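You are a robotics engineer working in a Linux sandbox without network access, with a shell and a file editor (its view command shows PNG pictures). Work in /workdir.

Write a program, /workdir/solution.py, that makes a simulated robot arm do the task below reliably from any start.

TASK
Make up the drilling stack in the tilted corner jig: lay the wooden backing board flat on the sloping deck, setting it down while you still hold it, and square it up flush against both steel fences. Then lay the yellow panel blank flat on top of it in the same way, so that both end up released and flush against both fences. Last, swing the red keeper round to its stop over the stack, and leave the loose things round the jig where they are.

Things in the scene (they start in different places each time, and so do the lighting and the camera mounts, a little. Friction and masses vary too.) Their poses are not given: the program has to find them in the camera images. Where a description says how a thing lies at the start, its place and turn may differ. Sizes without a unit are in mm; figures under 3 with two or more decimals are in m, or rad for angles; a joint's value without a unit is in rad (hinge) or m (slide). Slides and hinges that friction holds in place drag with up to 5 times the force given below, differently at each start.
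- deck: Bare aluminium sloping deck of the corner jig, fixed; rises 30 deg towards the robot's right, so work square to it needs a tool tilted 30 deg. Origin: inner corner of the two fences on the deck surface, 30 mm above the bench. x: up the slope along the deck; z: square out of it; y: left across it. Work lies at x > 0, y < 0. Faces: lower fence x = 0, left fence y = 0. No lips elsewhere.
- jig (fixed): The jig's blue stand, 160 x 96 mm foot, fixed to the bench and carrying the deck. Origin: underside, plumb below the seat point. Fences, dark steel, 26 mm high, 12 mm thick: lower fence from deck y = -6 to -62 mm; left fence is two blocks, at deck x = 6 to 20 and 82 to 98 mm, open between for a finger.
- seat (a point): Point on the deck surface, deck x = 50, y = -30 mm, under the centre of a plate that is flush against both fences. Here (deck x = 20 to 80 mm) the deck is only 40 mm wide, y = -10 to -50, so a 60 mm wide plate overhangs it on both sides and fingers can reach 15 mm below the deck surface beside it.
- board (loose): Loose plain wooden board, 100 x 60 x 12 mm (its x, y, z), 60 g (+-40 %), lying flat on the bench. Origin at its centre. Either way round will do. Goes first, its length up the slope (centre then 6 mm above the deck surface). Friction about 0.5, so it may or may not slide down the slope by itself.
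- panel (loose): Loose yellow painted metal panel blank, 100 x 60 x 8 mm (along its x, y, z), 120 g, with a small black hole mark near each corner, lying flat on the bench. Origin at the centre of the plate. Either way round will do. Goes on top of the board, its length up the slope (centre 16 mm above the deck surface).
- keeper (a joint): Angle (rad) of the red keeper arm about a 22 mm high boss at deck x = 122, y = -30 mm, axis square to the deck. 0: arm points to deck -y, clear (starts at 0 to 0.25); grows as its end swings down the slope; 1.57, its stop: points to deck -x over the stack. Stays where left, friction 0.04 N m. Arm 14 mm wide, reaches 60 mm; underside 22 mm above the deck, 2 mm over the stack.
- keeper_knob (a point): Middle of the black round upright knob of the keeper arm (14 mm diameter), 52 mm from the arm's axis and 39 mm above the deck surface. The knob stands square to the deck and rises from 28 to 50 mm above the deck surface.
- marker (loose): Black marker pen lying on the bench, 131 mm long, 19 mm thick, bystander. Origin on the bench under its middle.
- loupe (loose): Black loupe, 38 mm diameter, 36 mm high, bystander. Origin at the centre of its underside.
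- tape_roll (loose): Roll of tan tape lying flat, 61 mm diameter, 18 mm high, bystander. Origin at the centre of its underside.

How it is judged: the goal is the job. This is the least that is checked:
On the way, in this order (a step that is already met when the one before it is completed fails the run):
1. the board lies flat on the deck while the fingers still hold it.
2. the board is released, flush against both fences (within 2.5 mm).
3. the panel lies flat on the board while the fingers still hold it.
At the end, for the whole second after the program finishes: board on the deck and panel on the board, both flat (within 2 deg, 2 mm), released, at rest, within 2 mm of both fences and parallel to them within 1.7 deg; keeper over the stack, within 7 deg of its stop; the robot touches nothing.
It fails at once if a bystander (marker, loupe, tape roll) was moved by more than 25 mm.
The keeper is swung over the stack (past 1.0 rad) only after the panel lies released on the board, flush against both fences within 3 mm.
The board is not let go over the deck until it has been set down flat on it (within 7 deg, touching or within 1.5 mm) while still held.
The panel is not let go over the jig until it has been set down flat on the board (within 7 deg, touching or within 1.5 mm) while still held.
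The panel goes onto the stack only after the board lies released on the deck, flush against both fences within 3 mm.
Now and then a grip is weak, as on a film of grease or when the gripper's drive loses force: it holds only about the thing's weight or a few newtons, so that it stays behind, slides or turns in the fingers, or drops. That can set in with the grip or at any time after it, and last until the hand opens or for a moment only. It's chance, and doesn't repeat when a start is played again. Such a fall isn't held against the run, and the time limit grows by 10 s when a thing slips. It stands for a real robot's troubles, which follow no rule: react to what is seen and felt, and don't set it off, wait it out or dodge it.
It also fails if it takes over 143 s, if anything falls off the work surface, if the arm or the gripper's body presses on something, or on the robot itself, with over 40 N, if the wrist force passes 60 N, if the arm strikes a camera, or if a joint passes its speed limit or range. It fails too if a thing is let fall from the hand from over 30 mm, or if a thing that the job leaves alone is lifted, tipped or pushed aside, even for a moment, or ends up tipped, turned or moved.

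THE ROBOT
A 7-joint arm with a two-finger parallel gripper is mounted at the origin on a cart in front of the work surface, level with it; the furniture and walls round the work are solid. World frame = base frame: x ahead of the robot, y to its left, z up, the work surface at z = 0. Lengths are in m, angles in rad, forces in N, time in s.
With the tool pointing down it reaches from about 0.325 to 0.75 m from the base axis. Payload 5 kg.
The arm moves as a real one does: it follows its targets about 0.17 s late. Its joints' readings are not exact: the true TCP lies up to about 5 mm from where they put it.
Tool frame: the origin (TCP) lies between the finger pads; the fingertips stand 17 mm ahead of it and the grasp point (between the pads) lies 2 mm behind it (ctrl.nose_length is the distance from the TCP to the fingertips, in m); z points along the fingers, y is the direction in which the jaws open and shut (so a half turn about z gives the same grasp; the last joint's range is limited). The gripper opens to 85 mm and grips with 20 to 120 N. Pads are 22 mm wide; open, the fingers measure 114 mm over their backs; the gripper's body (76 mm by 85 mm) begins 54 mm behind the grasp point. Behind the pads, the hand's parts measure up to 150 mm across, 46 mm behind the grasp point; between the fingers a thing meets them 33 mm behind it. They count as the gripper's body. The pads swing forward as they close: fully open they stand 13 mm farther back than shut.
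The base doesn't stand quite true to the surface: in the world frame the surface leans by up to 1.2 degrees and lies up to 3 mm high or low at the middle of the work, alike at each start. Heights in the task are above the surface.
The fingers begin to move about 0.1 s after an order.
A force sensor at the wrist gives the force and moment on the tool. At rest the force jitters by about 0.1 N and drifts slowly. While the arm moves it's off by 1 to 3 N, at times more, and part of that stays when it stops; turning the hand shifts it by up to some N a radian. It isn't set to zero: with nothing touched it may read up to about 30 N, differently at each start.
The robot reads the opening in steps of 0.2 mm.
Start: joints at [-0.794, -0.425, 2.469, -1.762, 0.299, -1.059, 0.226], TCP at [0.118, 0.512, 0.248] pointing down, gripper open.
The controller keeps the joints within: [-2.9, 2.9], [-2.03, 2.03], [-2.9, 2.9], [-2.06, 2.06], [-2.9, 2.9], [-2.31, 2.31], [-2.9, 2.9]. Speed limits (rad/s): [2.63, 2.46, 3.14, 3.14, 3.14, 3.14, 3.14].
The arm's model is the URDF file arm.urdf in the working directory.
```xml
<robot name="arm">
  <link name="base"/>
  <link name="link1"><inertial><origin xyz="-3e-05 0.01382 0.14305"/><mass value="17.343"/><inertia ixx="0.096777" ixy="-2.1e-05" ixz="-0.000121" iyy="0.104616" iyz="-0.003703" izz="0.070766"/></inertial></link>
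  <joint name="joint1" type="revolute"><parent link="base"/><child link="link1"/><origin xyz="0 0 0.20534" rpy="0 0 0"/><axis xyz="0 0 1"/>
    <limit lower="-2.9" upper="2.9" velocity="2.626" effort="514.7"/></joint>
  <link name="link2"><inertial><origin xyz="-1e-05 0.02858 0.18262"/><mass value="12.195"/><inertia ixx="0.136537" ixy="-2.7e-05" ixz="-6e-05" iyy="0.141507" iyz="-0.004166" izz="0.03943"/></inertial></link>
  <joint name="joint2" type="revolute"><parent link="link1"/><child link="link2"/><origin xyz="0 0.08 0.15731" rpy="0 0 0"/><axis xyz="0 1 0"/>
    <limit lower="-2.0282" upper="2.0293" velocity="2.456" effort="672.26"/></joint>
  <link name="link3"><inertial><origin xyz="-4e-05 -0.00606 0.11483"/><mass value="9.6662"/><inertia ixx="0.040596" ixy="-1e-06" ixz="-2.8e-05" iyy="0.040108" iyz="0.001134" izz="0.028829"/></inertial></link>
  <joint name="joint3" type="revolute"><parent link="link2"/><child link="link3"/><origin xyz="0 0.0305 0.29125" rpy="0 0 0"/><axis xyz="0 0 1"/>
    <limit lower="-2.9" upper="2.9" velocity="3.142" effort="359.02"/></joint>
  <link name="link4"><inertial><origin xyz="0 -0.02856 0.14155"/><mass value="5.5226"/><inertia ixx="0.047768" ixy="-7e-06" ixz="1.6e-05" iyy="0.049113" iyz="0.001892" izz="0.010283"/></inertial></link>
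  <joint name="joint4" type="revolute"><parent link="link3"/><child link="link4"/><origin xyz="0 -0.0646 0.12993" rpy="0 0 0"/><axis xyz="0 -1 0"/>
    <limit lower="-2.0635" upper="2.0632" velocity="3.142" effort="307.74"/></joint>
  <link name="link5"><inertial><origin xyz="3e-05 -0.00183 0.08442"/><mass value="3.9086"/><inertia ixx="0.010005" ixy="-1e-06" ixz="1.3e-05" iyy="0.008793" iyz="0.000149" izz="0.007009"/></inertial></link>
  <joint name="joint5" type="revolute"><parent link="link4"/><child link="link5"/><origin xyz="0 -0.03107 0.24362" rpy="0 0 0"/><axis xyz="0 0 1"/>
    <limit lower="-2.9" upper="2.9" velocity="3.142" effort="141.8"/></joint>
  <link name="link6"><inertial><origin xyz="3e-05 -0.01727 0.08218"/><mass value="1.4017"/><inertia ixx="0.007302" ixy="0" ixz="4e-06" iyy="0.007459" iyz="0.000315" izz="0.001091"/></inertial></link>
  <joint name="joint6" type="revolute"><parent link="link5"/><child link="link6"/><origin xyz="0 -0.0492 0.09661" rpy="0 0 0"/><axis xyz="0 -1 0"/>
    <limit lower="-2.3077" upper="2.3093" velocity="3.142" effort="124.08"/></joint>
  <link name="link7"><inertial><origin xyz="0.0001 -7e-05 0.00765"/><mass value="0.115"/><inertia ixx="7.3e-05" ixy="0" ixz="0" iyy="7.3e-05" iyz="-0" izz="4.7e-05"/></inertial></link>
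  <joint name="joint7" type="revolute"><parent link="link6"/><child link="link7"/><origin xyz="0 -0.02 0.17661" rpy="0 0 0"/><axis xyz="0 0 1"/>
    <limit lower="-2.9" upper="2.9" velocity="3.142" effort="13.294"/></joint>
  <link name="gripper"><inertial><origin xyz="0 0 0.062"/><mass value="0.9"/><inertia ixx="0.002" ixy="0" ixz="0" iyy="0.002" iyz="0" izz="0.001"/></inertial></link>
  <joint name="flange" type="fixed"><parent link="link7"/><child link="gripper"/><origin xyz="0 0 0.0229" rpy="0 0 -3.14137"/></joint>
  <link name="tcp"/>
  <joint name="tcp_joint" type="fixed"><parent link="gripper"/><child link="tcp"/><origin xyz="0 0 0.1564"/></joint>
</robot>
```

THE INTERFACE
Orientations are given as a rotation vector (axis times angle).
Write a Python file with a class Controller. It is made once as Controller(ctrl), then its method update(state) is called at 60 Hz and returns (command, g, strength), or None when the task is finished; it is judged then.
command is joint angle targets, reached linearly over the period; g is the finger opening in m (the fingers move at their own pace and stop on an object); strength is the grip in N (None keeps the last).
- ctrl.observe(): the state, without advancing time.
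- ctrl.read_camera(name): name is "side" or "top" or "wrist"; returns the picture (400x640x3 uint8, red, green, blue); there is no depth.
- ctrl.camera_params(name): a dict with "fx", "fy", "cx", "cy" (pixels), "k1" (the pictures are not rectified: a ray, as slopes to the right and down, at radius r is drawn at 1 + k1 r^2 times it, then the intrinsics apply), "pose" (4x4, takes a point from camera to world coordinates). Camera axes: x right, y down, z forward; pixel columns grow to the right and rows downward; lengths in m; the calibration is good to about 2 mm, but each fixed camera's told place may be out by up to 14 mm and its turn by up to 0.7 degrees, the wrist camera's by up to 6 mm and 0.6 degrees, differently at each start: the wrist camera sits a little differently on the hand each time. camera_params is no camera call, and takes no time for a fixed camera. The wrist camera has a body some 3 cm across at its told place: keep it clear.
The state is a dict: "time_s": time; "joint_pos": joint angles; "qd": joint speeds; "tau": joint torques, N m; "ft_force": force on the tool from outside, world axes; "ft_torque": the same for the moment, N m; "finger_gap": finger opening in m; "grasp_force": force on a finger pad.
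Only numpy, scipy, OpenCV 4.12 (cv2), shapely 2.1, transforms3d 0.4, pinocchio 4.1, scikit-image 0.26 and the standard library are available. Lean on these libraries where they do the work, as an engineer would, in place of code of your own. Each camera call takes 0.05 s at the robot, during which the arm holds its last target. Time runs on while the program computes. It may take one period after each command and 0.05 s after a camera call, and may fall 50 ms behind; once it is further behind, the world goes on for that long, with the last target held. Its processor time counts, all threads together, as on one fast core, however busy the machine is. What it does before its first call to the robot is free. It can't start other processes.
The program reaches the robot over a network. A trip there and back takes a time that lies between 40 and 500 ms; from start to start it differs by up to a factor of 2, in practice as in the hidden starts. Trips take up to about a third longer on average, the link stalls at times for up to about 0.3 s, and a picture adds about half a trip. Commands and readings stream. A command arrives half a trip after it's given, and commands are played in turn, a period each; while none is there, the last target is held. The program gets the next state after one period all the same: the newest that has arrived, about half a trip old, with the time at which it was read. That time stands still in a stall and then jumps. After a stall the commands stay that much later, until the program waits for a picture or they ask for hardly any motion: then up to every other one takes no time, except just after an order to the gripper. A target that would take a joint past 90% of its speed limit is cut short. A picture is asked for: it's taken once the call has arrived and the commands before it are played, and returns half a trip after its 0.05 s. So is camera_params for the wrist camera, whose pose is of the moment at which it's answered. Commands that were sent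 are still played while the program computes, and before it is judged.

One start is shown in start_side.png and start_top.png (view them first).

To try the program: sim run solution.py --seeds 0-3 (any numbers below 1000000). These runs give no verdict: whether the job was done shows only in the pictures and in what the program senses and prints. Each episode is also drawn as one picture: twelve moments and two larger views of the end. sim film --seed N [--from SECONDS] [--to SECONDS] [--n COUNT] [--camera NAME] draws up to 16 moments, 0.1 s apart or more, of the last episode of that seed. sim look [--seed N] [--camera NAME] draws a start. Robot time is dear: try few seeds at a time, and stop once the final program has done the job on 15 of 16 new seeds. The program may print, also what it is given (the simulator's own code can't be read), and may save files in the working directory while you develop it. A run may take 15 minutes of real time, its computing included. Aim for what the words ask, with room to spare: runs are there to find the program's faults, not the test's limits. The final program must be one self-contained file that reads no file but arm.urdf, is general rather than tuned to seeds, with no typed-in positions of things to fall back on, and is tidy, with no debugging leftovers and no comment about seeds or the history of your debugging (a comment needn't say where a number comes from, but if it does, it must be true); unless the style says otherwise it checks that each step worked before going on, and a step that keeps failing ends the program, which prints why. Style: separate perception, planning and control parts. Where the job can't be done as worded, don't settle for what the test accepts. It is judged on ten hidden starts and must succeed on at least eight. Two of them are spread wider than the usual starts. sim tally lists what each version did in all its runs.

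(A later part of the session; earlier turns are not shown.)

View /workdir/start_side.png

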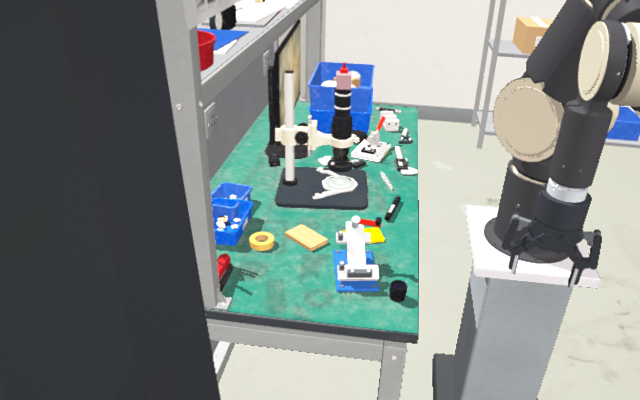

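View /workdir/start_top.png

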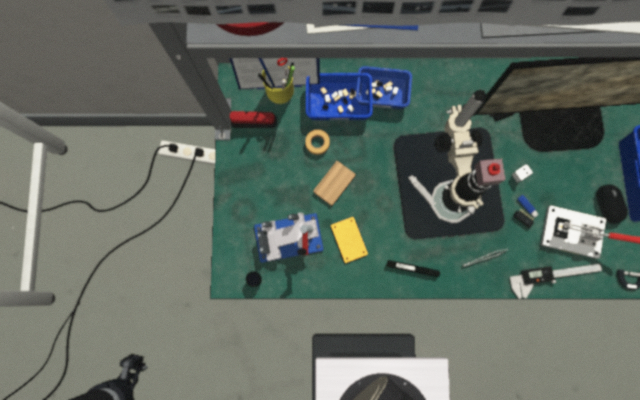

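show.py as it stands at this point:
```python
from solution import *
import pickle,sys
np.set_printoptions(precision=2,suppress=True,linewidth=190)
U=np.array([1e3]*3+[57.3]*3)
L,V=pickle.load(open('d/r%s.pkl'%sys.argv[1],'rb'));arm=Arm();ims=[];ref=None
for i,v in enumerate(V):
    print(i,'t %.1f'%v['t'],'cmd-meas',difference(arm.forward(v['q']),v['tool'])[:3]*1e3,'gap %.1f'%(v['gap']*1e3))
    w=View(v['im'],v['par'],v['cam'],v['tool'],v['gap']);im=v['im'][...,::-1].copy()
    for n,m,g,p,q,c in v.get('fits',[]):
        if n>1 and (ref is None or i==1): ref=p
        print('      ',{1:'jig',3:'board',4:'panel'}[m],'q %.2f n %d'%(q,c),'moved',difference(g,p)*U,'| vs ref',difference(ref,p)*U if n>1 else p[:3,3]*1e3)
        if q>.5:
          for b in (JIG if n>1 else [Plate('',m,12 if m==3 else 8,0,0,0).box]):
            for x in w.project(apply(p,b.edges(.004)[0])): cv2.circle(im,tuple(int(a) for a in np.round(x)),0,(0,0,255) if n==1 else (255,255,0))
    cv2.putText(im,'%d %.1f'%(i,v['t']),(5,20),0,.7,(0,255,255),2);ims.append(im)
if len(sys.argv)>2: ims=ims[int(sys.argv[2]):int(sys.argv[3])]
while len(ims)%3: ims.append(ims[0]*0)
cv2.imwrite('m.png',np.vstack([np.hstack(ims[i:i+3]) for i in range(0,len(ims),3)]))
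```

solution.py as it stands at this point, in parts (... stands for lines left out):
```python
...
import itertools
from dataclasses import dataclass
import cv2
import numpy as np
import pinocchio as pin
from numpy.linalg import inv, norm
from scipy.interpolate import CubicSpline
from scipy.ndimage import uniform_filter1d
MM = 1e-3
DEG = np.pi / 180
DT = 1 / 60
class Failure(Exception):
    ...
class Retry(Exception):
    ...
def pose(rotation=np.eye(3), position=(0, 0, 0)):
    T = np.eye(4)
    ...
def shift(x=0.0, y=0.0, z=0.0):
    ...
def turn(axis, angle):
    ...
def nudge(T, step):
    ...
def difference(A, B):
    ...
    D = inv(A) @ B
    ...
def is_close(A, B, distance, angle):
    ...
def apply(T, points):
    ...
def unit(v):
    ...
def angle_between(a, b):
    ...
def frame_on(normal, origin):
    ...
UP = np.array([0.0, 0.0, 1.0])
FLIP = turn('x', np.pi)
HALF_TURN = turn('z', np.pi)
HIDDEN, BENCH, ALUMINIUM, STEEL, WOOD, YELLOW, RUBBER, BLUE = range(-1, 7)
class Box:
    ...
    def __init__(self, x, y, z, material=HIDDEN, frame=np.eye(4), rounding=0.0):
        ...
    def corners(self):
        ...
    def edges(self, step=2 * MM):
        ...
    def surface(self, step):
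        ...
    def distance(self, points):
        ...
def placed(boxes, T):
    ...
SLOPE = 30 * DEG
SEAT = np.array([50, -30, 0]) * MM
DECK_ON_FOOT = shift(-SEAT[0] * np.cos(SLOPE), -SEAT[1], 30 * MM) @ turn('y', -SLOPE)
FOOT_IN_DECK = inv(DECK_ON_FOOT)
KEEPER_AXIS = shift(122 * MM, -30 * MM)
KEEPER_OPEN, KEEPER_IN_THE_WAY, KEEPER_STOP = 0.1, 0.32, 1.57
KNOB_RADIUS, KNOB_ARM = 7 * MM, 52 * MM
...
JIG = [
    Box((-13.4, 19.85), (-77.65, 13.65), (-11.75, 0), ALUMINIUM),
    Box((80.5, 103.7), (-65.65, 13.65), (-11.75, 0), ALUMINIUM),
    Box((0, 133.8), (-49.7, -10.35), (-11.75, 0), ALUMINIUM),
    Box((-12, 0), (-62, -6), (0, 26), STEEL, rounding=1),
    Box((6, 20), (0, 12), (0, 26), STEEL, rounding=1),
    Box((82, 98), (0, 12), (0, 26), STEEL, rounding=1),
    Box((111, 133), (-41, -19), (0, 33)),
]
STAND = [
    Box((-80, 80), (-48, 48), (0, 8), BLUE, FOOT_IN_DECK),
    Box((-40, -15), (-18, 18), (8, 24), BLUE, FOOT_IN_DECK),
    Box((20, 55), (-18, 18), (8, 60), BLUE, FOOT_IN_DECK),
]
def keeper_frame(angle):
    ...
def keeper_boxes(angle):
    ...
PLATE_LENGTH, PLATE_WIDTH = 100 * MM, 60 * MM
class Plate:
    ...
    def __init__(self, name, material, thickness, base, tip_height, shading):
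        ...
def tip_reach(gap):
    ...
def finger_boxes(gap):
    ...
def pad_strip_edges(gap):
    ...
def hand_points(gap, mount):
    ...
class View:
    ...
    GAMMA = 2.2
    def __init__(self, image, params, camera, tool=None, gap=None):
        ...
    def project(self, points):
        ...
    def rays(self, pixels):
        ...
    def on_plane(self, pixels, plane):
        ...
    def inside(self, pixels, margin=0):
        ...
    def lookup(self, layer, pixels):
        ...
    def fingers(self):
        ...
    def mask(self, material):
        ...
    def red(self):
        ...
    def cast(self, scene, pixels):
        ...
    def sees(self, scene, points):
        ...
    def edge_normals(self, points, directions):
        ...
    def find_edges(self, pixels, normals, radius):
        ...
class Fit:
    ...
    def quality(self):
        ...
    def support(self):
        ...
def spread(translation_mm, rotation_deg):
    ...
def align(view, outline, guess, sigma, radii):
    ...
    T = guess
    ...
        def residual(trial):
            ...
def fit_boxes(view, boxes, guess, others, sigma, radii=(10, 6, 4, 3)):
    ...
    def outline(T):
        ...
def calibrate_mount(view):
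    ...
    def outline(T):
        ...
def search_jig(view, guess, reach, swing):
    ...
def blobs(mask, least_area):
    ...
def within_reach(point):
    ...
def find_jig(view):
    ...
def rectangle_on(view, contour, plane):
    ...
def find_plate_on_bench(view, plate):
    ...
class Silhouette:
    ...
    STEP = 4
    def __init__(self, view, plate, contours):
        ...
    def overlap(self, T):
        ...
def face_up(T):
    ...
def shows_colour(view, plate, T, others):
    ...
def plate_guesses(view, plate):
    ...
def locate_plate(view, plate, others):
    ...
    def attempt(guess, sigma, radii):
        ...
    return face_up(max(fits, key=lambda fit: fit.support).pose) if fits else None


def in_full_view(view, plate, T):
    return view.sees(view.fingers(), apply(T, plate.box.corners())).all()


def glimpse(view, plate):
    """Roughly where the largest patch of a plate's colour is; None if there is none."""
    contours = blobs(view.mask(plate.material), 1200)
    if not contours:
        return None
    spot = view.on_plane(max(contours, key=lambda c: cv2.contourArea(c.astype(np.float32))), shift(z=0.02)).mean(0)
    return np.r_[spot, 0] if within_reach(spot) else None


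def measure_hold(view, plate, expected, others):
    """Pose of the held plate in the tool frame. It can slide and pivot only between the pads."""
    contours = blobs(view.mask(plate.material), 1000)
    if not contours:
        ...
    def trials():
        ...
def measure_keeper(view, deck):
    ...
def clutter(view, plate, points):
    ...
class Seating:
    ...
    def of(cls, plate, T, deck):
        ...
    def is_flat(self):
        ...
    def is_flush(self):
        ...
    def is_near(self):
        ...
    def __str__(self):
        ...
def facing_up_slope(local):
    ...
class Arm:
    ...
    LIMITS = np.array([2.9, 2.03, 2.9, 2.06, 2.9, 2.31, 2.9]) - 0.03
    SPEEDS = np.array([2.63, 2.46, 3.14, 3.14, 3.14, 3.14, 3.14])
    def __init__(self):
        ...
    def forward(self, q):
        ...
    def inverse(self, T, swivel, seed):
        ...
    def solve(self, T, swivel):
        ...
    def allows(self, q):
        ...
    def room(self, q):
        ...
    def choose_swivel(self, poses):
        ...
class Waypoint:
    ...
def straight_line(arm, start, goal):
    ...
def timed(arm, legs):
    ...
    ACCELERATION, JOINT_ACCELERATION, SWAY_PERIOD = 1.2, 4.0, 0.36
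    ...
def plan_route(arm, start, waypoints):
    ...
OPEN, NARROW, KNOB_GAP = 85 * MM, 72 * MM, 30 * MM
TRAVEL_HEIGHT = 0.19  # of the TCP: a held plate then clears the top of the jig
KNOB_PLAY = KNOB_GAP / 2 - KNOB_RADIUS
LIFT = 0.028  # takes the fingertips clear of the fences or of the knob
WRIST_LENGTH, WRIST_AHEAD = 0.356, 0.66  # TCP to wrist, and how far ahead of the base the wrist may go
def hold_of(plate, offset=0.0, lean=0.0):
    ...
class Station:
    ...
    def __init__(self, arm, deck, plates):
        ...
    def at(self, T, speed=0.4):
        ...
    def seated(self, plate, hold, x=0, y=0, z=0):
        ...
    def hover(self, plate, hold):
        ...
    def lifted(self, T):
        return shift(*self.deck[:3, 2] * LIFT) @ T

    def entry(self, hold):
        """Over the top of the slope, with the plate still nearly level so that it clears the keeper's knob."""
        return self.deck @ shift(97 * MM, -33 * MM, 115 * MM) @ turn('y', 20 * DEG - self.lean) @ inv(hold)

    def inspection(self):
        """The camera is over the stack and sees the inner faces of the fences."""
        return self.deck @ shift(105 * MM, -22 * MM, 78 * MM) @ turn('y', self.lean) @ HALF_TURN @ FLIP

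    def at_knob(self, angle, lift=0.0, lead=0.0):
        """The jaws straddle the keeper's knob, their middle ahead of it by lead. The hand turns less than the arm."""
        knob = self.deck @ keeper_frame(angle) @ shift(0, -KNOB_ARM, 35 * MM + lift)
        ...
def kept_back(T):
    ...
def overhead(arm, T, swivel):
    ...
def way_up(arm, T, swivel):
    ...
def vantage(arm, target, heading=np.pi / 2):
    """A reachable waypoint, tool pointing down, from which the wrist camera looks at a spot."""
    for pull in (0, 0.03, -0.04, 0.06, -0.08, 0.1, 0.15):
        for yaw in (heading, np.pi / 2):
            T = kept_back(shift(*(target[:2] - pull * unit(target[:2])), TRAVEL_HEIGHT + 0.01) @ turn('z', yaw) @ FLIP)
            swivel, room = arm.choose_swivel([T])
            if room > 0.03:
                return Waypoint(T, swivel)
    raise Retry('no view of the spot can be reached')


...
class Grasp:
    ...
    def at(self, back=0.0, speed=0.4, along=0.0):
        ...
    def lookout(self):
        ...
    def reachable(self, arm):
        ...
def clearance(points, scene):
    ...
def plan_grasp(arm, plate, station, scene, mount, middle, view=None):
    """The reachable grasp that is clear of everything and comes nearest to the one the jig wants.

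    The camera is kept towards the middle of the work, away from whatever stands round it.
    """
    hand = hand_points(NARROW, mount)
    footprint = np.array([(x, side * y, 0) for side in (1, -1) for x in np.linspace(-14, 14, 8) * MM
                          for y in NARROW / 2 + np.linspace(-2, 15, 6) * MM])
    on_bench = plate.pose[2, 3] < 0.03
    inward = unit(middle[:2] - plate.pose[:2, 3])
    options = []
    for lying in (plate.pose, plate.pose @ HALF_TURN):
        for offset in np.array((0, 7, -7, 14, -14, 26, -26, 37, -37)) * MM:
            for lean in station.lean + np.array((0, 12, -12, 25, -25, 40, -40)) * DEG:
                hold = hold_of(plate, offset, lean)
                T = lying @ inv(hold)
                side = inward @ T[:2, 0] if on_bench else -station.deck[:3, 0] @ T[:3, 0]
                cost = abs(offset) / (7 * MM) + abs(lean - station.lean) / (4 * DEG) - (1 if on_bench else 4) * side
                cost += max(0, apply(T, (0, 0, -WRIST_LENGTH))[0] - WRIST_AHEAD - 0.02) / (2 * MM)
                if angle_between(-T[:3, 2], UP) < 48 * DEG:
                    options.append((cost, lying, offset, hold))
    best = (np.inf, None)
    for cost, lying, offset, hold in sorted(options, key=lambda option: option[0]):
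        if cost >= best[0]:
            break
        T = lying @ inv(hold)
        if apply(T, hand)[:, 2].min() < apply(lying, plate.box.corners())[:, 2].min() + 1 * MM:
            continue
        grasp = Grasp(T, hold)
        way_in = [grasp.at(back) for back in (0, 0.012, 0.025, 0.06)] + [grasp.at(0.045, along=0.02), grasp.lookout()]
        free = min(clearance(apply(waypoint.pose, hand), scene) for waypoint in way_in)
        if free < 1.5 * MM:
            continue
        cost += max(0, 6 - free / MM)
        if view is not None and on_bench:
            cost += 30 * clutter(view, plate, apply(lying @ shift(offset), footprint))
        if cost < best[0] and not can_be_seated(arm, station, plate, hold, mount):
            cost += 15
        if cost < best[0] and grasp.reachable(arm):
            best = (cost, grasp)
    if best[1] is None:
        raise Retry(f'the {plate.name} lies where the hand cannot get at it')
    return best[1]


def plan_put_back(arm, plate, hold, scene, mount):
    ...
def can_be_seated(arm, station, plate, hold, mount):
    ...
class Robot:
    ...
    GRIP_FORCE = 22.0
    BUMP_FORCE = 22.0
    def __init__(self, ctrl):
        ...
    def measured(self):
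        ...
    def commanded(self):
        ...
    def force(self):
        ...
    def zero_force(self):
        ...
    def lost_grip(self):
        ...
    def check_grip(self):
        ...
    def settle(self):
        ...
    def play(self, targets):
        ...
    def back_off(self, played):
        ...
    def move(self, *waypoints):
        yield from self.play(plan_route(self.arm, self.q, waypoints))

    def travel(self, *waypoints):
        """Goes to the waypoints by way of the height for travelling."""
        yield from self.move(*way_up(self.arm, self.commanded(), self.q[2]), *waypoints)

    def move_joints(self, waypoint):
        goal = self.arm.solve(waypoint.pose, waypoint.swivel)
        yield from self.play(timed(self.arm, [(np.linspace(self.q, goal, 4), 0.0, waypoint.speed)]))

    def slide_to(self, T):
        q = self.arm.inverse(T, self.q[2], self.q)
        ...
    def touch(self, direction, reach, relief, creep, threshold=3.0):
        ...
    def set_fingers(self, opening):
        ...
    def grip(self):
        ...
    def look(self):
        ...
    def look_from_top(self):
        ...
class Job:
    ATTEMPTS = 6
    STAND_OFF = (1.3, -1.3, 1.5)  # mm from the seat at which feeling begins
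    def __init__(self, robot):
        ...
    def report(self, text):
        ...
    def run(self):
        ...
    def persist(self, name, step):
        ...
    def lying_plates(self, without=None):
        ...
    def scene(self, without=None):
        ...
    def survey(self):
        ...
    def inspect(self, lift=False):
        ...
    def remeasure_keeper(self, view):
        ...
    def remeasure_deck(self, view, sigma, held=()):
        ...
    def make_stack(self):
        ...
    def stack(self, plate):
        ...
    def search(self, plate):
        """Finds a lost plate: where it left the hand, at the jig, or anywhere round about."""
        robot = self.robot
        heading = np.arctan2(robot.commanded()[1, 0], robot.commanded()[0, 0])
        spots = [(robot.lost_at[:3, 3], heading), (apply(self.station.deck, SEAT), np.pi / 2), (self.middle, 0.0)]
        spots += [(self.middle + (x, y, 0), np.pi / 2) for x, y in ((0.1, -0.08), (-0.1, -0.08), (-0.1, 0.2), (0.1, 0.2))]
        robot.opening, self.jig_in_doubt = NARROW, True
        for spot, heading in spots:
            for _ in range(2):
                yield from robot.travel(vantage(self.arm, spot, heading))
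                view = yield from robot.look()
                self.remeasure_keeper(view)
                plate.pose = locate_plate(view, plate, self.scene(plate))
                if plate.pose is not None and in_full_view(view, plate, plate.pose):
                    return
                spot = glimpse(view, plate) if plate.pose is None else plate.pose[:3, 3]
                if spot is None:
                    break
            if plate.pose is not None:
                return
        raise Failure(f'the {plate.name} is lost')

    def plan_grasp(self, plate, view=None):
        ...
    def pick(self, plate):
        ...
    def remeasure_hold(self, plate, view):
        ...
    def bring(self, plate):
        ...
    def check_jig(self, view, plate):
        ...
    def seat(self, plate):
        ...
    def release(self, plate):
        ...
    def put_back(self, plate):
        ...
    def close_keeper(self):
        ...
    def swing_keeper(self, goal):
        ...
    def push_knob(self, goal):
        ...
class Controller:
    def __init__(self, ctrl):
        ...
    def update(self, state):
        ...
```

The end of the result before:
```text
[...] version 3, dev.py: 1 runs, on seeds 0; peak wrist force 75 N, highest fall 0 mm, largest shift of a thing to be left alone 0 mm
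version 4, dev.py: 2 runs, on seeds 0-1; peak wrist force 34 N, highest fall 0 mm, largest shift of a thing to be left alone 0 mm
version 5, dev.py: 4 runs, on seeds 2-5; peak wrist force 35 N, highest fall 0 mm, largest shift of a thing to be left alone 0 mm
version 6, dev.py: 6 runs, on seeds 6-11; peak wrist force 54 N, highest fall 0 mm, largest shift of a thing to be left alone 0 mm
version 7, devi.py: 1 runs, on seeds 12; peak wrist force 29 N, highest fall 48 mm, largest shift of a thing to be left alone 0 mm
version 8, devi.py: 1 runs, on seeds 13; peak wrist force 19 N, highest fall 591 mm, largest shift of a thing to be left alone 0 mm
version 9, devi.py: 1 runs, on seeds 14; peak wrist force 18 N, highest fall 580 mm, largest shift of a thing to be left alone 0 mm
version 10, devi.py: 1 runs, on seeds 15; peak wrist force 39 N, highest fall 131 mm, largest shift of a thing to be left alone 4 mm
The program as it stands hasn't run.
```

```bash
cd /workdir; sed -n 1295,1440p solution.py; cp solution.py sol_v10.py
```

View /workdir/start_top.png

View /workdir/start_side.png

```text
        plate.pose, self.held, self.hold = None, plate, grasp.hold
        yield from robot.grip()

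    def remeasure_hold(self, plate, view):
        hold = measure_hold(view, plate, self.hold, self.scene())
        self.robot.check_grip()
        if hold is not None:
            self.hold = hold
        return hold is not None

    def bring(self, plate):
        """Carries the plate to just above the fences and sees how it sits in the hand."""
        robot, station = self.robot, self.station
        if self.jig_in_doubt:
            yield from robot.travel(station.at(station.entry(self.hold)), station.at(station.inspection()))
            self.check_jig((yield from robot.look()), plate)
            yield from robot.move(station.at(station.hover(plate, self.hold)))
        else:
            yield from robot.travel(station.at(station.entry(self.hold)), station.at(station.hover(plate, self.hold)))
        view = yield from robot.look()
        if not self.remeasure_hold(plate, view):
            raise Retry(f'the {plate.name} cannot be made out in the hand')
        self.remeasure_deck(view, spread(2, 0.1), [(plate.box, view.tool @ self.hold)])
        if not can_be_seated(self.arm, station, plate, self.hold, robot.mount):
            raise Retry(f'the {plate.name} has slid too far in the fingers')
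        yield from robot.zero_force()

    def check_jig(self, view, plate):
        """Makes sure, with a plate in the hand, that the board is still flush and the keeper still open."""
        self.jig_in_doubt = False
        self.remeasure_hold(plate, view)
        board = self.board
        if board.stacked:
            board.pose = locate_plate(view, board, self.scene(board) + [(plate.box, view.tool @ self.hold)])
            board.stacked = board.pose is not None and Seating.of(board, board.pose, self.station.deck).is_flush()
            if not board.stacked:
                raise Retry('the board has been knocked out of the corner')
        if self.keeper > KEEPER_IN_THE_WAY:
            raise Retry('the keeper has been knocked into the way')

    def seat(self, plate):
        """Presses the plate down flat, then slides it to the lower fence and to the left one."""
        robot, station = self.robot, self.station
        up_slope, left, normal = station.deck[:3, :3].T
        for _ in range(2):
            height = Seating.of(plate, robot.commanded() @ self.hold, station.deck).height
            route = [station.at(station.seated(plate, self.hold, 3, -3, 14), 0.1)] if height > 15 * MM else []
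            yield from robot.move(*route, station.at(station.seated(plate, self.hold, *self.STAND_OFF), 0.035))
            yield from robot.settle()
            if norm(robot.force()) < 3:
                yield from robot.zero_force()
            touched = yield from robot.touch(-normal, 3.5 * MM, relief=0.3 * MM, creep=0.6 * MM, threshold=6.0)
            yield from robot.touch(-up_slope, 3.5 * MM, relief=0.0, creep=1.4 * MM)
            yield from robot.touch(left, 3.5 * MM, relief=0.0, creep=1.0 * MM)
            view = yield from robot.look()
            seen = self.remeasure_hold(plate, view)
            seating = Seating.of(plate, view.tool @ self.hold, station.deck)
            self.report(f'{plate.name} set down: height {seating.height / MM:.1f} mm, tilt {seating.tilt / DEG:.1f} deg')
            if seating.is_flat() and (seen or touched):
                return
            if not seen or not can_be_seated(self.arm, station, plate, self.hold, robot.mount):
                break
            yield from robot.move(station.at(station.lifted(robot.commanded()), 0.1),
                                  station.at(station.hover(plate, self.hold), 0.1))
        raise Retry(f'the {plate.name} does not lie flat')

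    def release(self, plate):
        """Lets go, and checks that the plate lies flush."""
        robot, station = self.robot, self.station
        robot.lost_at = robot.measured()
        yield from robot.set_fingers(NARROW)
        plate.pose = station.deck @ plate.seat
        view = yield from self.inspect(lift=True)
        plate.pose = locate_plate(view, plate, self.scene(plate))
        if plate.pose is None:
            raise Retry(f'the {plate.name} does not lie in the corner')
        seating = Seating.of(plate, plate.pose, station.deck)
        self.report(f'{plate.name} released: {seating}')
        if not seating.is_flush():
            raise Retry(f'the {plate.name} is not flush')
        plate.stacked, self.jig_in_doubt = True, False

    def put_back(self, plate):
        """Sets a badly held plate down on the bench where it came from."""
        robot = self.robot
        yield from robot.travel(overhead(self.arm, robot.commanded(), robot.q[2]))
        view = yield from robot.look()
        margin = 5 * MM if self.remeasure_hold(plate, view) else 25 * MM
        down = plan_put_back(self.arm, plate, self.hold, self.scene(), robot.mount)
        yield from robot.move(overhead(self.arm, down.pose, down.swivel), down.at(0.04), down.at(margin, 0.06))
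        yield from robot.settle()
        yield from robot.zero_force()
        yield from robot.touch(-plate.home[:3, 2], margin + 5 * MM, relief=0.3 * MM, creep=0.8 * MM)
        yield from robot.set_fingers(NARROW)
        yield from robot.move(down.at(0.065, 0.15))
        plate.pose = plate.home

    def close_keeper(self):
        yield from self.swing_keeper(KEEPER_STOP)
        self.report(f'keeper at {self.keeper / DEG:.0f} deg')

    def swing_keeper(self, goal):
        """Pushes the keeper to an angle, and checks that it got there."""
        try:
            yield from self.push_knob(goal)
        except Retry as trouble:
            self.report(f'pushing the keeper: {trouble}')
        yield from self.inspect(lift=True)
        if abs(self.keeper - goal) > (4 if goal == KEEPER_STOP else 10) * DEG:
            raise Retry(f'the keeper stands at {self.keeper / DEG:.0f} deg')

    def push_knob(self, goal):
        """Takes the knob round with the inside of one finger. The stop is felt for."""
        robot, station = self.robot, self.station
        closing = goal == KEEPER_STOP
        start, end = self.keeper, max(self.keeper, goal - 0.05) if closing else goal
        lead = KNOB_PLAY if closing else -KNOB_PLAY
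        arc = [self.arm.solve(station.at_knob(angle, lead=lead), station.swivel) for angle in np.linspace(start, end, 16)]
        if any(q is None for q in arc):
            raise Failure('the keeper is out of reach')
        if not is_close(robot.commanded(), station.inspection(), 0.01, 0.1):
            yield from robot.travel(station.at(station.entry(hold_of(self.board, lean=station.lean))),
                                    station.at(station.inspection()))
        robot.opening = KNOB_GAP
        yield from robot.move(station.at(station.at_knob(start, LIFT)), station.at(station.at_knob(start), 0.08))
        yield from robot.play(timed(self.arm, [(np.linspace(robot.q, arc[0], 4), KNOB_PLAY, 0.02),
                                               (np.array(arc), abs(end - start) * KNOB_ARM, 0.07)]))
        yield from robot.settle()
        if closing:
            yield from robot.touch(station.deck[:3, 1], 7 * MM, relief=2 * MM, creep=1.5 * MM, threshold=8.0)


class Controller:
    def __init__(self, ctrl):
        self.robot = Robot(ctrl)
        self.steps = Job(self.robot).run()

    def update(self, state):
        robot = self.robot
        robot.state = state
        try:
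            next(self.steps)
        except StopIteration:
            return None
        return robot.q, robot.opening, robot.GRIP_FORCE
```

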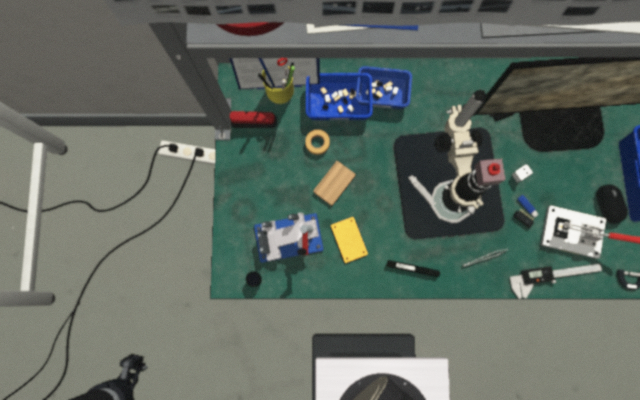

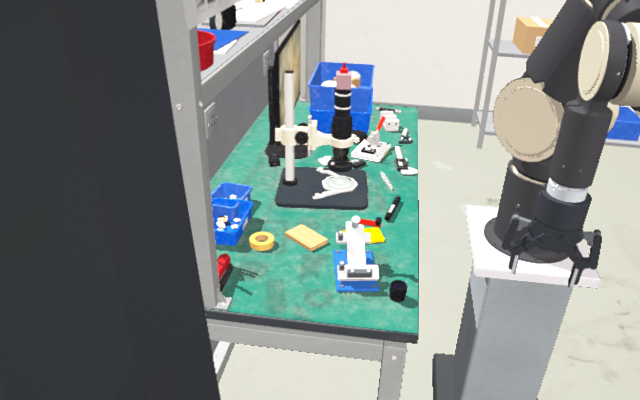

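```bash
cd /workdir; cat > ed.py <<'EOF'
s=open('solution.py').read()
def rep(a,b):
    global s
    assert s.count(a)==1,(s.count(a),a)
    s=s.replace(a,b)
rep('''    def inspection(self):
''','''    def way_in(self, arm, hold):
        """The hand finishes turning short of the jig and crosses it slowly, so a slipping plate isn't flung off."""
        entry = self.entry(hold)
        gate = shift(*-self.deck[:2, 0] * -0.09) @ entry
        if arm.room(arm.solve(gate, self.swivel)) < 0.03:
            return [self.at(entry, 0.25)]
        return [self.at(gate), self.at(entry, 0.18)]

    def inspection(self):
'''.replace('*-self.deck[:2, 0] * -0.09','*self.deck[:2, 0] * 0.09'))
rep('''        if self.jig_in_doubt:
            yield from robot.travel(station.at(station.entry(self.hold)), station.at(station.inspection()))
            self.check_jig((yield from robot.look()), plate)
            yield from robot.move(station.at(station.hover(plate, self.hold)))
        else:
            yield from robot.travel(station.at(station.entry(self.hold)), station.at(station.hover(plate, self.hold)))
        view = yield from robot.look()
        if not self.remeasure_hold(plate, view):
            raise Retry(f'the {plate.name} cannot be made out in the hand')
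        self.remeasure_deck(view, spread(2, 0.1), [(plate.box, view.tool @ self.hold)])
        if not can_be_seated(self.arm, station, plate, self.hold, robot.mount):
            raise Retry(f'the {plate.name} has slid too far in the fingers')
        yield from robot.zero_force()

''','''        if self.jig_in_doubt:
            yield from robot.rise()
            yield from self.check_hold(plate)
            yield from robot.move(station.at(station.entry(self.hold), 0.25), station.at(station.inspection(), 0.18))
            self.check_jig((yield from robot.look()), plate)
            yield from robot.move(station.at(station.hover(plate, self.hold), 0.18))
        else:
            yield from robot.travel(*station.way_in(self.arm, self.hold), station.at(station.hover(plate, self.hold), 0.18))
        view = yield from self.check_hold(plate)
        self.remeasure_deck(view, spread(2, 0.1), [(plate.box, view.tool @ self.hold)])
        yield from robot.zero_force()

    def check_hold(self, plate):
        """Makes sure that the plate sits in the hand in a way that fits the jig."""
        view = yield from self.robot.look()
        if not self.remeasure_hold(plate, view):
            raise Retry(f'the {plate.name} cannot be made out in the hand')
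        if not can_be_seated(self.arm, self.station, plate, self.hold, self.robot.mount):
            raise Retry(f'the {plate.name} has slid too far in the fingers')
        return view

''')
rep('''    def move_joints(self''','''    def rise(self):
        waypoints = way_up(self.arm, self.commanded(), self.q[2])
        if waypoints:
            yield from self.move(*waypoints)

    def move_joints(self''')
rep('''        yield from robot.travel(overhead(self.arm, robot.commanded(), robot.q[2]))
        view''','''        yield from robot.rise()
        view''')
rep('''    inward = unit(middle''','''    at_home = plate.home is None or norm(plate.home[:3, 3] - plate.pose[:3, 3]) < 20 * MM
    inward = unit(middle''')
rep('''            cost += 15
''','''            cost += np.inf if at_home else 15
''')
rep('''                if angle_between(-T[:3, 2], UP) < 48''','''                if view is not None:
                    cost -= 0.5 * view.tool[:3, 0] @ T[:3, 0]
                if angle_between(-T[:3, 2], UP) < 48''')
rep('''        for spot, heading in spots:
            for _ in range(2):
                yield from robot.travel(vantage(self.arm, spot, heading))
                view = yield from robot.look()
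                self.remeasure_keeper(view)
                plate.pose = locate_plate(view, plate, self.scene(plate))
                if plate.pose is not None and in_full_view(view, plate, plate.pose):
                    return
                spot = glimpse(view, plate) if plate.pose is None else plate.pose[:3, 3]
                if spot is None:
                    break
''','''        followed = []
        for spot, heading in spots:
            for _ in range(2):
                yield from robot.travel(vantage(self.arm, spot, heading))
                view = yield from robot.look()
                self.remeasure_keeper(view)
                plate.pose = locate_plate(view, plate, self.scene(plate))
                if plate.pose is not None and in_full_view(view, plate, plate.pose):
                    return
                leads = glimpses(view, plate) if plate.pose is None else [plate.pose[:3, 3]]
                leads = [lead for lead in leads if all(norm(lead - old) > 0.04 for old in followed)]
                if not leads:
                    break
                followed.append(leads[0])
                spot = spot + np.clip(leads[0] - spot, -0.08, 0.08)
''')
rep('''def glimpse(view, plate):
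    """Roughly where the largest patch of a plate's colour is; None if there is none."""
    contours = blobs(view.mask(plate.material), 1200)
    if not contours:
        return None
    spot = view.on_plane(max(contours, key=lambda c: cv2.contourArea(c.astype(np.float32))), shift(z=0.02)).mean(0)
    return np.r_[spot, 0] if within_reach(spot) else None
''','''def glimpses(view, plate):
    """Roughly where the patches of a plate's colour are, the largest first."""
    contours = sorted(blobs(view.mask(plate.material), 1200), key=lambda c: -cv2.contourArea(c.astype(np.float32)))
    spots = [np.r_[view.on_plane(contour, shift(z=0.02)).mean(0), 0] for contour in contours]
    return [spot for spot in spots if within_reach(spot)]
''')
rep('''    for pull in (0, 0.03, -0.04, 0.06, -0.08, 0.1, 0.15):
        for yaw in (heading, np.pi / 2):
            T = kept_back(shift(*(target[:2] - pull * unit(target[:2])), TRAVEL_HEIGHT + 0.01) @ turn('z', yaw) @ FLIP)
''','''    spot = np.array([min(target[0], WRIST_AHEAD - 0.02), target[1]])
    for pull in (0, 0.03, -0.04, 0.06, -0.08, 0.1, 0.15):
        for yaw in (heading, np.pi / 2):
            T = kept_back(shift(*(spot - pull * unit(spot)), TRAVEL_HEIGHT + 0.01) @ turn('z', yaw) @ FLIP)
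''')
open('solution.py','w').write(s)
EOF
python ed.py && time OMP_NUM_THREADS=1 python off.py "range(160)"
```

```text
135 [0.521 0.226] 0.33 [array([0.686, 0.051]), array([0.537, 0.048])] lean 0 {'make_stack': (3.8, (5, array([-11. ,  38. ,  11.9]), array([ 67.231, -33.145,  38.508])))} wx 0.681 v 0.71 []
74 [0.597 0.274] 0.16 [array([0.591, 0.13 ]), array([0.391, 0.172])] lean 0 {'make_stack': (-2.9, (2, array([-19.   ,  69.   , -45.314]), array([168.017, -65.571, -78.766])))} wx 0.617 v 0.71 []
[ 1.    33.018  0.058] [ 1.    38.15   0.165] [ 1.    30.117 -0.044]

real	1m18.233s
user	5m6.845s
sys	0m0.156s
```

```bash
cd /workdir; python - <<'EOF'
s=open('solution.py').read()
s=s.replace("self.deck[:2, 0] * 0.09","self.deck[:2, 0] * 0.13")
a="        way_in = [grasp.at(back) for back in (0, 0.012, 0.025, 0.06)] + [grasp.at(0.045, along=0.02), grasp.lookout()]\n        free = min(clearance(apply(waypoint.pose, hand), scene) for waypoint in way_in)\n"
assert a in s
s=s.replace(a,"        way = [grasp.at(back) for back in np.linspace(0, 0.06, 6)] + [grasp.at(0.045, along=0.02), grasp.lookout()]\n        free = clearance(np.vstack([apply(waypoint.pose, hand) for waypoint in way]), scene)\n")
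open('solution.py','w').write(s)
EOF
OMP_NUM_THREADS=1 python off.py "[74,135]+list(range(160,280))"
cat solution.py wrap.py > dev.py; sim run dev.py --seeds 100-103 | grep -v "touch True\|mount \[\|drawn"
```

```text
74 [0.597 0.274] 0.16 [array([0.591, 0.13 ]), array([0.391, 0.172])] lean 0 {'make_stack': (-2.9, (2, array([-19.   ,  69.   , -45.314]), array([168.017, -65.571, -78.766])))} wx 0.617 v 0.71 []
135 [0.521 0.226] 0.33 [array([0.686, 0.051]), array([0.537, 0.048])] lean 0 {'make_stack': (3.8, (5, array([-11. ,  38. ,  11.9]), array([ 67.176, -33.1  ,  36.362])))} wx 0.681 v 0.71 []
240 [0.545 0.173] -0.17 [array([0.671, 0.02 ]), array([0.419, 0.071])] lean 0 {'make_stack': (1.7, (10, array([-19.   , -69.   , -45.314]), array([ 139.728, -147.579,  -40.719])))} wx 0.671 v 0.71 []
[ 1.    33.39   0.056] [ 1.    38.433  0.191] [ 1.    30.55  -0.061]
seed 100: ran (67.77 s, 2.23 s of it while the program computed)
  peaks (forces smoothed over 0.04 s; joint_speed as a share of its limit): {'wrist_N': 27.44, 'joint_speed': 0.7}
  printed:
          grip 15.6 s gap 59.3 [-1.37 -0.93  5.68] hold [-0.   0.   8.4]
          hold [ 0.05 -0.04  0.34  0.03  0.06 -0.04] 0.99 76
          hold [ 0.34  0.   -0.2  -0.01  0.03  0.11] 0.98 42
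      27.5 s  board set down: height 0.2 mm, tilt 0.1 deg
      30.6 s  board released: gaps 0.3 and 0.1 mm, height -0.3 mm, tilt 0.5 deg, skew 0.0 deg
          grip 39.0 s gap 59.3 [-5.04  1.86 26.88] hold [-0.   0.   9.7]
          hold [-0.08  0.02  0.04 -0.06  0.08 -0.01] 0.97 73
          hold [ 0.04 -0.01 -0.14 -0.01  0.01  0.11] 0.95 39
      52.1 s  panel set down: height 0.0 mm, tilt 0.1 deg
      55.3 s  panel released: gaps 0.2 and 0.1 mm, height -0.3 mm, tilt 0.3 deg, skew -0.0 deg
      66.2 s  keeper at 90 deg
      66.2 s  done
       log 6911 lean 0.0 swivel 0.7999999999999996 jig [0.57 0.34 0.03]
seed 101: ran (68.88 s, 2.31 s of it while the program computed)
  peaks (forces smoothed over 0.04 s; joint_speed as a share of its limit): {'wrist_N': 21.89, 'joint_speed': 0.7}
  printed:
          grip 15.4 s gap 59.5 [-3.62  2.24 20.59] hold [-0.   0.   8.4]
          hold [-0.6  -0.02  0.09  0.06  0.04  0.05] 0.96 77
          hold [-0.07 -0.07  0.04  0.    0.07  0.04] 0.92 38
      29.2 s  board set down: height -0.2 mm, tilt 0.1 deg
      32.1 s  board released: gaps 0.3 and 0.0 mm, height -0.9 mm, tilt 0.3 deg, skew -0.0 deg
          grip 39.7 s gap 59.5 [-5.71  0.16 20.23] hold [-0.   0.   9.7]
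          hold [-0.27 -0.02 -0.04  0.05  0.03 -0.04] 0.96 76
          hold [-0.08  0.01 -0.05 -0.01  0.02  0.11] 0.98 47
      53.5 s  panel set down: height -0.0 mm, tilt 0.1 deg
      56.3 s  panel released: gaps 0.1 and 0.1 mm, height -0.3 mm, tilt 0.4 deg, skew 0.0 deg
      67.3 s  keeper at 90 deg
      67.3 s  done
       log 6249 lean 0.0 swivel -2.220446049250313e-16 jig [0.61 0.29 0.03]
seed 102: ran (65.64 s, 1.92 s of it while the program computed)
  peaks (forces smoothed over 0.04 s; joint_speed as a share of its limit): {'wrist_N': 19.11, 'joint_speed': 0.69}
  printed:
          grip 15.0 s gap 59.3 [-0.76  0.23  2.05] hold [-0.   0.   8.4]
          hold [-0.52 -0.09  0.89  0.03  0.11  0.11] 0.97 74
          hold [ 0.52 -0.08 -0.01  0.    0.02  0.11] 1.00 49
      27.5 s  board set down: height 0.1 mm, tilt 0.1 deg
      30.4 s  board released: gaps 0.2 and 0.1 mm, height -0.3 mm, tilt 0.1 deg, skew -0.0 deg
          grip 37.4 s gap 59.3 [-3.06  2.96 15.38] hold [-0.   0.   9.7]
          hold [-0.57 -0.    0.41  0.01  0.05  0.03] 0.99 69
          hold [ 0.52  0.01 -0.1  -0.   -0.    0.08] 0.95 44
      49.9 s  panel set down: height 0.4 mm, tilt 0.1 deg
      53.1 s  panel released: gaps 0.2 and 0.1 mm, height -0.3 mm, tilt 0.2 deg, skew -0.1 deg
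      64.1 s  keeper at 90 deg
      64.1 s  done
       log 5942 lean 0.0 swivel 0.9999999999999996 jig [0.58 0.35 0.03]
seed 103: ran (71.94 s, 2.48 s of it while the program computed)
  peaks (forces smoothed over 0.04 s; joint_speed as a share of its limit): {'wrist_N': 23.64, 'joint_speed': 0.7}
  printed:
          grip 16.1 s gap 59.5 [-3.22  1.77 21.98] hold [-14.    0.    8.4]
          hold [ 0.14 -0.1   0.01  0.11  0.   -0.16] 1.00 67
          hold None 0.97 29
      30.4 s  board set down: height 0.1 mm, tilt 0.1 deg
      34.2 s  board released: gaps 0.2 and 0.2 mm, height -0.3 mm, tilt 0.3 deg, skew -0.0 deg
          grip 41.2 s gap 59.3 [-0.49 -0.62  0.69] hold [-0.   0.   9.7]
          hold [-0.52 -0.01  0.49  0.07  0.09  0.05] 0.99 80
          hold [-0.11 -0.07  0.05 -0.    0.02  0.06] 1.00 47
      55.8 s  panel set down: height 0.3 mm, tilt 0.1 deg
      59.0 s  panel released: gaps 0.2 and 0.1 mm, height -0.2 mm, tilt 0.2 deg, skew 0.0 deg
      70.4 s  keeper at 90 deg
      70.4 s  done
       log 1392 lean 0.0 swivel -2.220446049250313e-16 jig [0.48 0.31 0.03]
4 run
```

```bash
cd /workdir; python show.py 1392 | head -40; sed -i 's/ph=\[a for a in st if a not in(.run.,.persist.,.stack.,.close_keeper.)\]\[0\]/ph=[a for a in st if a not in("run","persist","stack","close_keeper","make_stack")][0]/' off.py; OMP_NUM_THREADS=1 python off.py "[74,135,240]"
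```

View /workdir/m.png

```text
0 t 5.9 cmd-meas [0.03 0.02 0.01] gap 85.0
       jig q 0.94 n 407 moved [-0.36  1.02  2.52 -0.97 -0.18 -1.44] | vs ref [ 0.  0.  0. -0. -0.  0.]
1 t 8.7 cmd-meas [-0.01  0.09  0.05] gap 85.0
       jig q 0.95 n 358 moved [-0.31  0.35  0.67 -0.06 -0.11  0.05] | vs ref [-0. -0.  0.  0.  0.  0.]
2 t 12.7 cmd-meas [-0.03 -0.09  0.08] gap 72.1
       board q 1.00 n 156 moved [-0.69 -4.87 -0.19 -0.25  0.63 -0.18] | vs ref [503.19  70.34   8.  ]
       board q 1.00 n 156 moved [-0.69 -4.87 -0.2  -0.23  0.63 -0.18] | vs ref [503.19  70.34   8.  ]
3 t 21.8 cmd-meas [ 0.05 -0.09  0.16] gap 59.3
       board q 1.00 n 67 moved [ 0.14 -0.1   0.01  0.11  0.   -0.16] | vs ref [451.39 282.13  96.57]
       jig q 1.00 n 209 moved [ 0.04  0.07  0.2   0.    0.03 -0.01] | vs ref [ 0.04  0.07  0.2   0.    0.03 -0.01]
4 t 30.4 cmd-meas [-0.18 -0.03  0.32] gap 59.3
       board q 0.97 n 31 moved [ 0.   -0.03  0.04  0.   -0.01  0.08] | vs ref [458.52 268.1   63.24]
       board q 0.97 n 32 moved [ 0.   -0.03  0.06  0.   -0.05  0.08] | vs ref [458.52 268.11  63.26]
       board q 1.00 n 24 moved [-0.04  0.09 -4.43 -0.03 -9.38  0.28] | vs ref [459.82 263.6   65.52]
       board q 0.97 n 34 moved [ 0.   -0.11  0.21  0.    9.83  0.01] | vs ref [461.01 258.16  69.42]
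       board q 1.00 n 25 moved [0.03 0.12 3.57 0.02 0.61 0.28] | vs ref [461.33 257.84  68.9 ]
       board q 1.00 n 25 moved [-0.86  0.06 -0.43 -0.03 -9.52  0.21] | vs ref [459.75 263.72  65.53]
       board q 0.97 n 29 moved [-0.   -0.01 -0.09 -0.    0.2   0.13] | vs ref [461.16 258.01  69.18]
5 t 34.2 cmd-meas [ 0.06  0.   -0.13] gap 85.0
       jig q 0.95 n 180 moved [ 0.27  0.07 -0.1  -0.01 -0.1  -0.02] | vs ref [ 0.31  0.13  0.1  -0.01 -0.07 -0.03]
       board q 0.97 n 146 moved [ 0.46 -0.1  -0.33  0.1   0.2  -0.03] | vs ref [458.75 267.5   63.04]
       board q 0.97 n 146 moved [ 0.47 -0.11 -0.32  0.11  0.23 -0.03] | vs ref [458.75 267.5   63.05]
6 t 38.0 cmd-meas [0.26 0.03 0.04] gap 72.1
       panel q 0.63 n 156 moved [-2.41  0.8  -1.76 -0.14  0.38 -0.57] | vs ref [635.46 118.04   4.44]
       panel q 1.00 n 156 moved [-6.26  0.87 -1.25  0.76  0.83 -0.61] | vs ref [636.61 114.36   4.95]
7 t 46.6 cmd-meas [ 0.12 -0.1   0.18] gap 59.2
       panel q 0.99 n 80 moved [-0.52 -0.01  0.49  0.07  0.09  0.05] | vs ref [451.64 281.91  95.14]
       jig q 0.97 n 207 moved [-0.17 -0.09 -0.02  0.01 -0.07 -0.02] | vs ref [ 0.14  0.04  0.08  0.   -0.14 -0.05]
8 t 55.8 cmd-meas [-0.29 -0.05  0.35] gap 59.2
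       panel q 1.00 n 47 moved [-0.11 -0.07  0.05 -0.    0.02  0.06] | vs ref [457.31 273.17  71.92]
9 t 59.0 cmd-meas [ 0.1  -0.01 -0.1 ] gap 85.0
       jig q 0.96 n 156 moved [ 0.14  0.06 -0.05  0.03  0.01  0.02] | vs ref [ 0.28  0.11  0.03  0.04 -0.13 -0.03]
       panel q 0.98 n 148 moved [ 0.36 -0.01 -0.32  0.08  0.23  0.03] | vs ref [457.55 272.48  71.68]
       panel q 0.98 n 148 moved [ 0.36 -0.01 -0.33  0.09  0.21  0.03] | vs ref [457.55 272.47  71.67]
10 t 70.4 cmd-meas [ 0.01 -0.01 -0.04] gap 85.0
       jig q 0.95 n 157 moved [ 0.03  0.01 -0.08 -0.09 -0.1  -0.03] | vs ref [ 0.32  0.11 -0.05 -0.06 -0.23 -0.06]
240 [0.545 0.173] -0.17 [array([0.671, 0.02 ]), array([0.419, 0.071])] lean 0 {'pick': (1.7, (10, array([-19.   , -69.   , -45.314]), array([ 139.728, -147.579,  -40.719])))} wx 0.671 v 0.71 []
74 [0.597 0.274] 0.16 [array([0.591, 0.13 ]), array([0.391, 0.172])] lean 0 {'pick': (-2.9, (2, array([-19.   ,  69.   , -45.314]), array([168.017, -65.571, -78.766]))), 'bring': (3.3, (2, array([-19.  ,  63.  , -53.68]), array([162.044, -72.196, -89.669])))} wx 0.617 v 0.71 []
[ 1.   32.4   0.06] [ 1.    33.217  0.099] [ 1.    31.15  -0.001]
```

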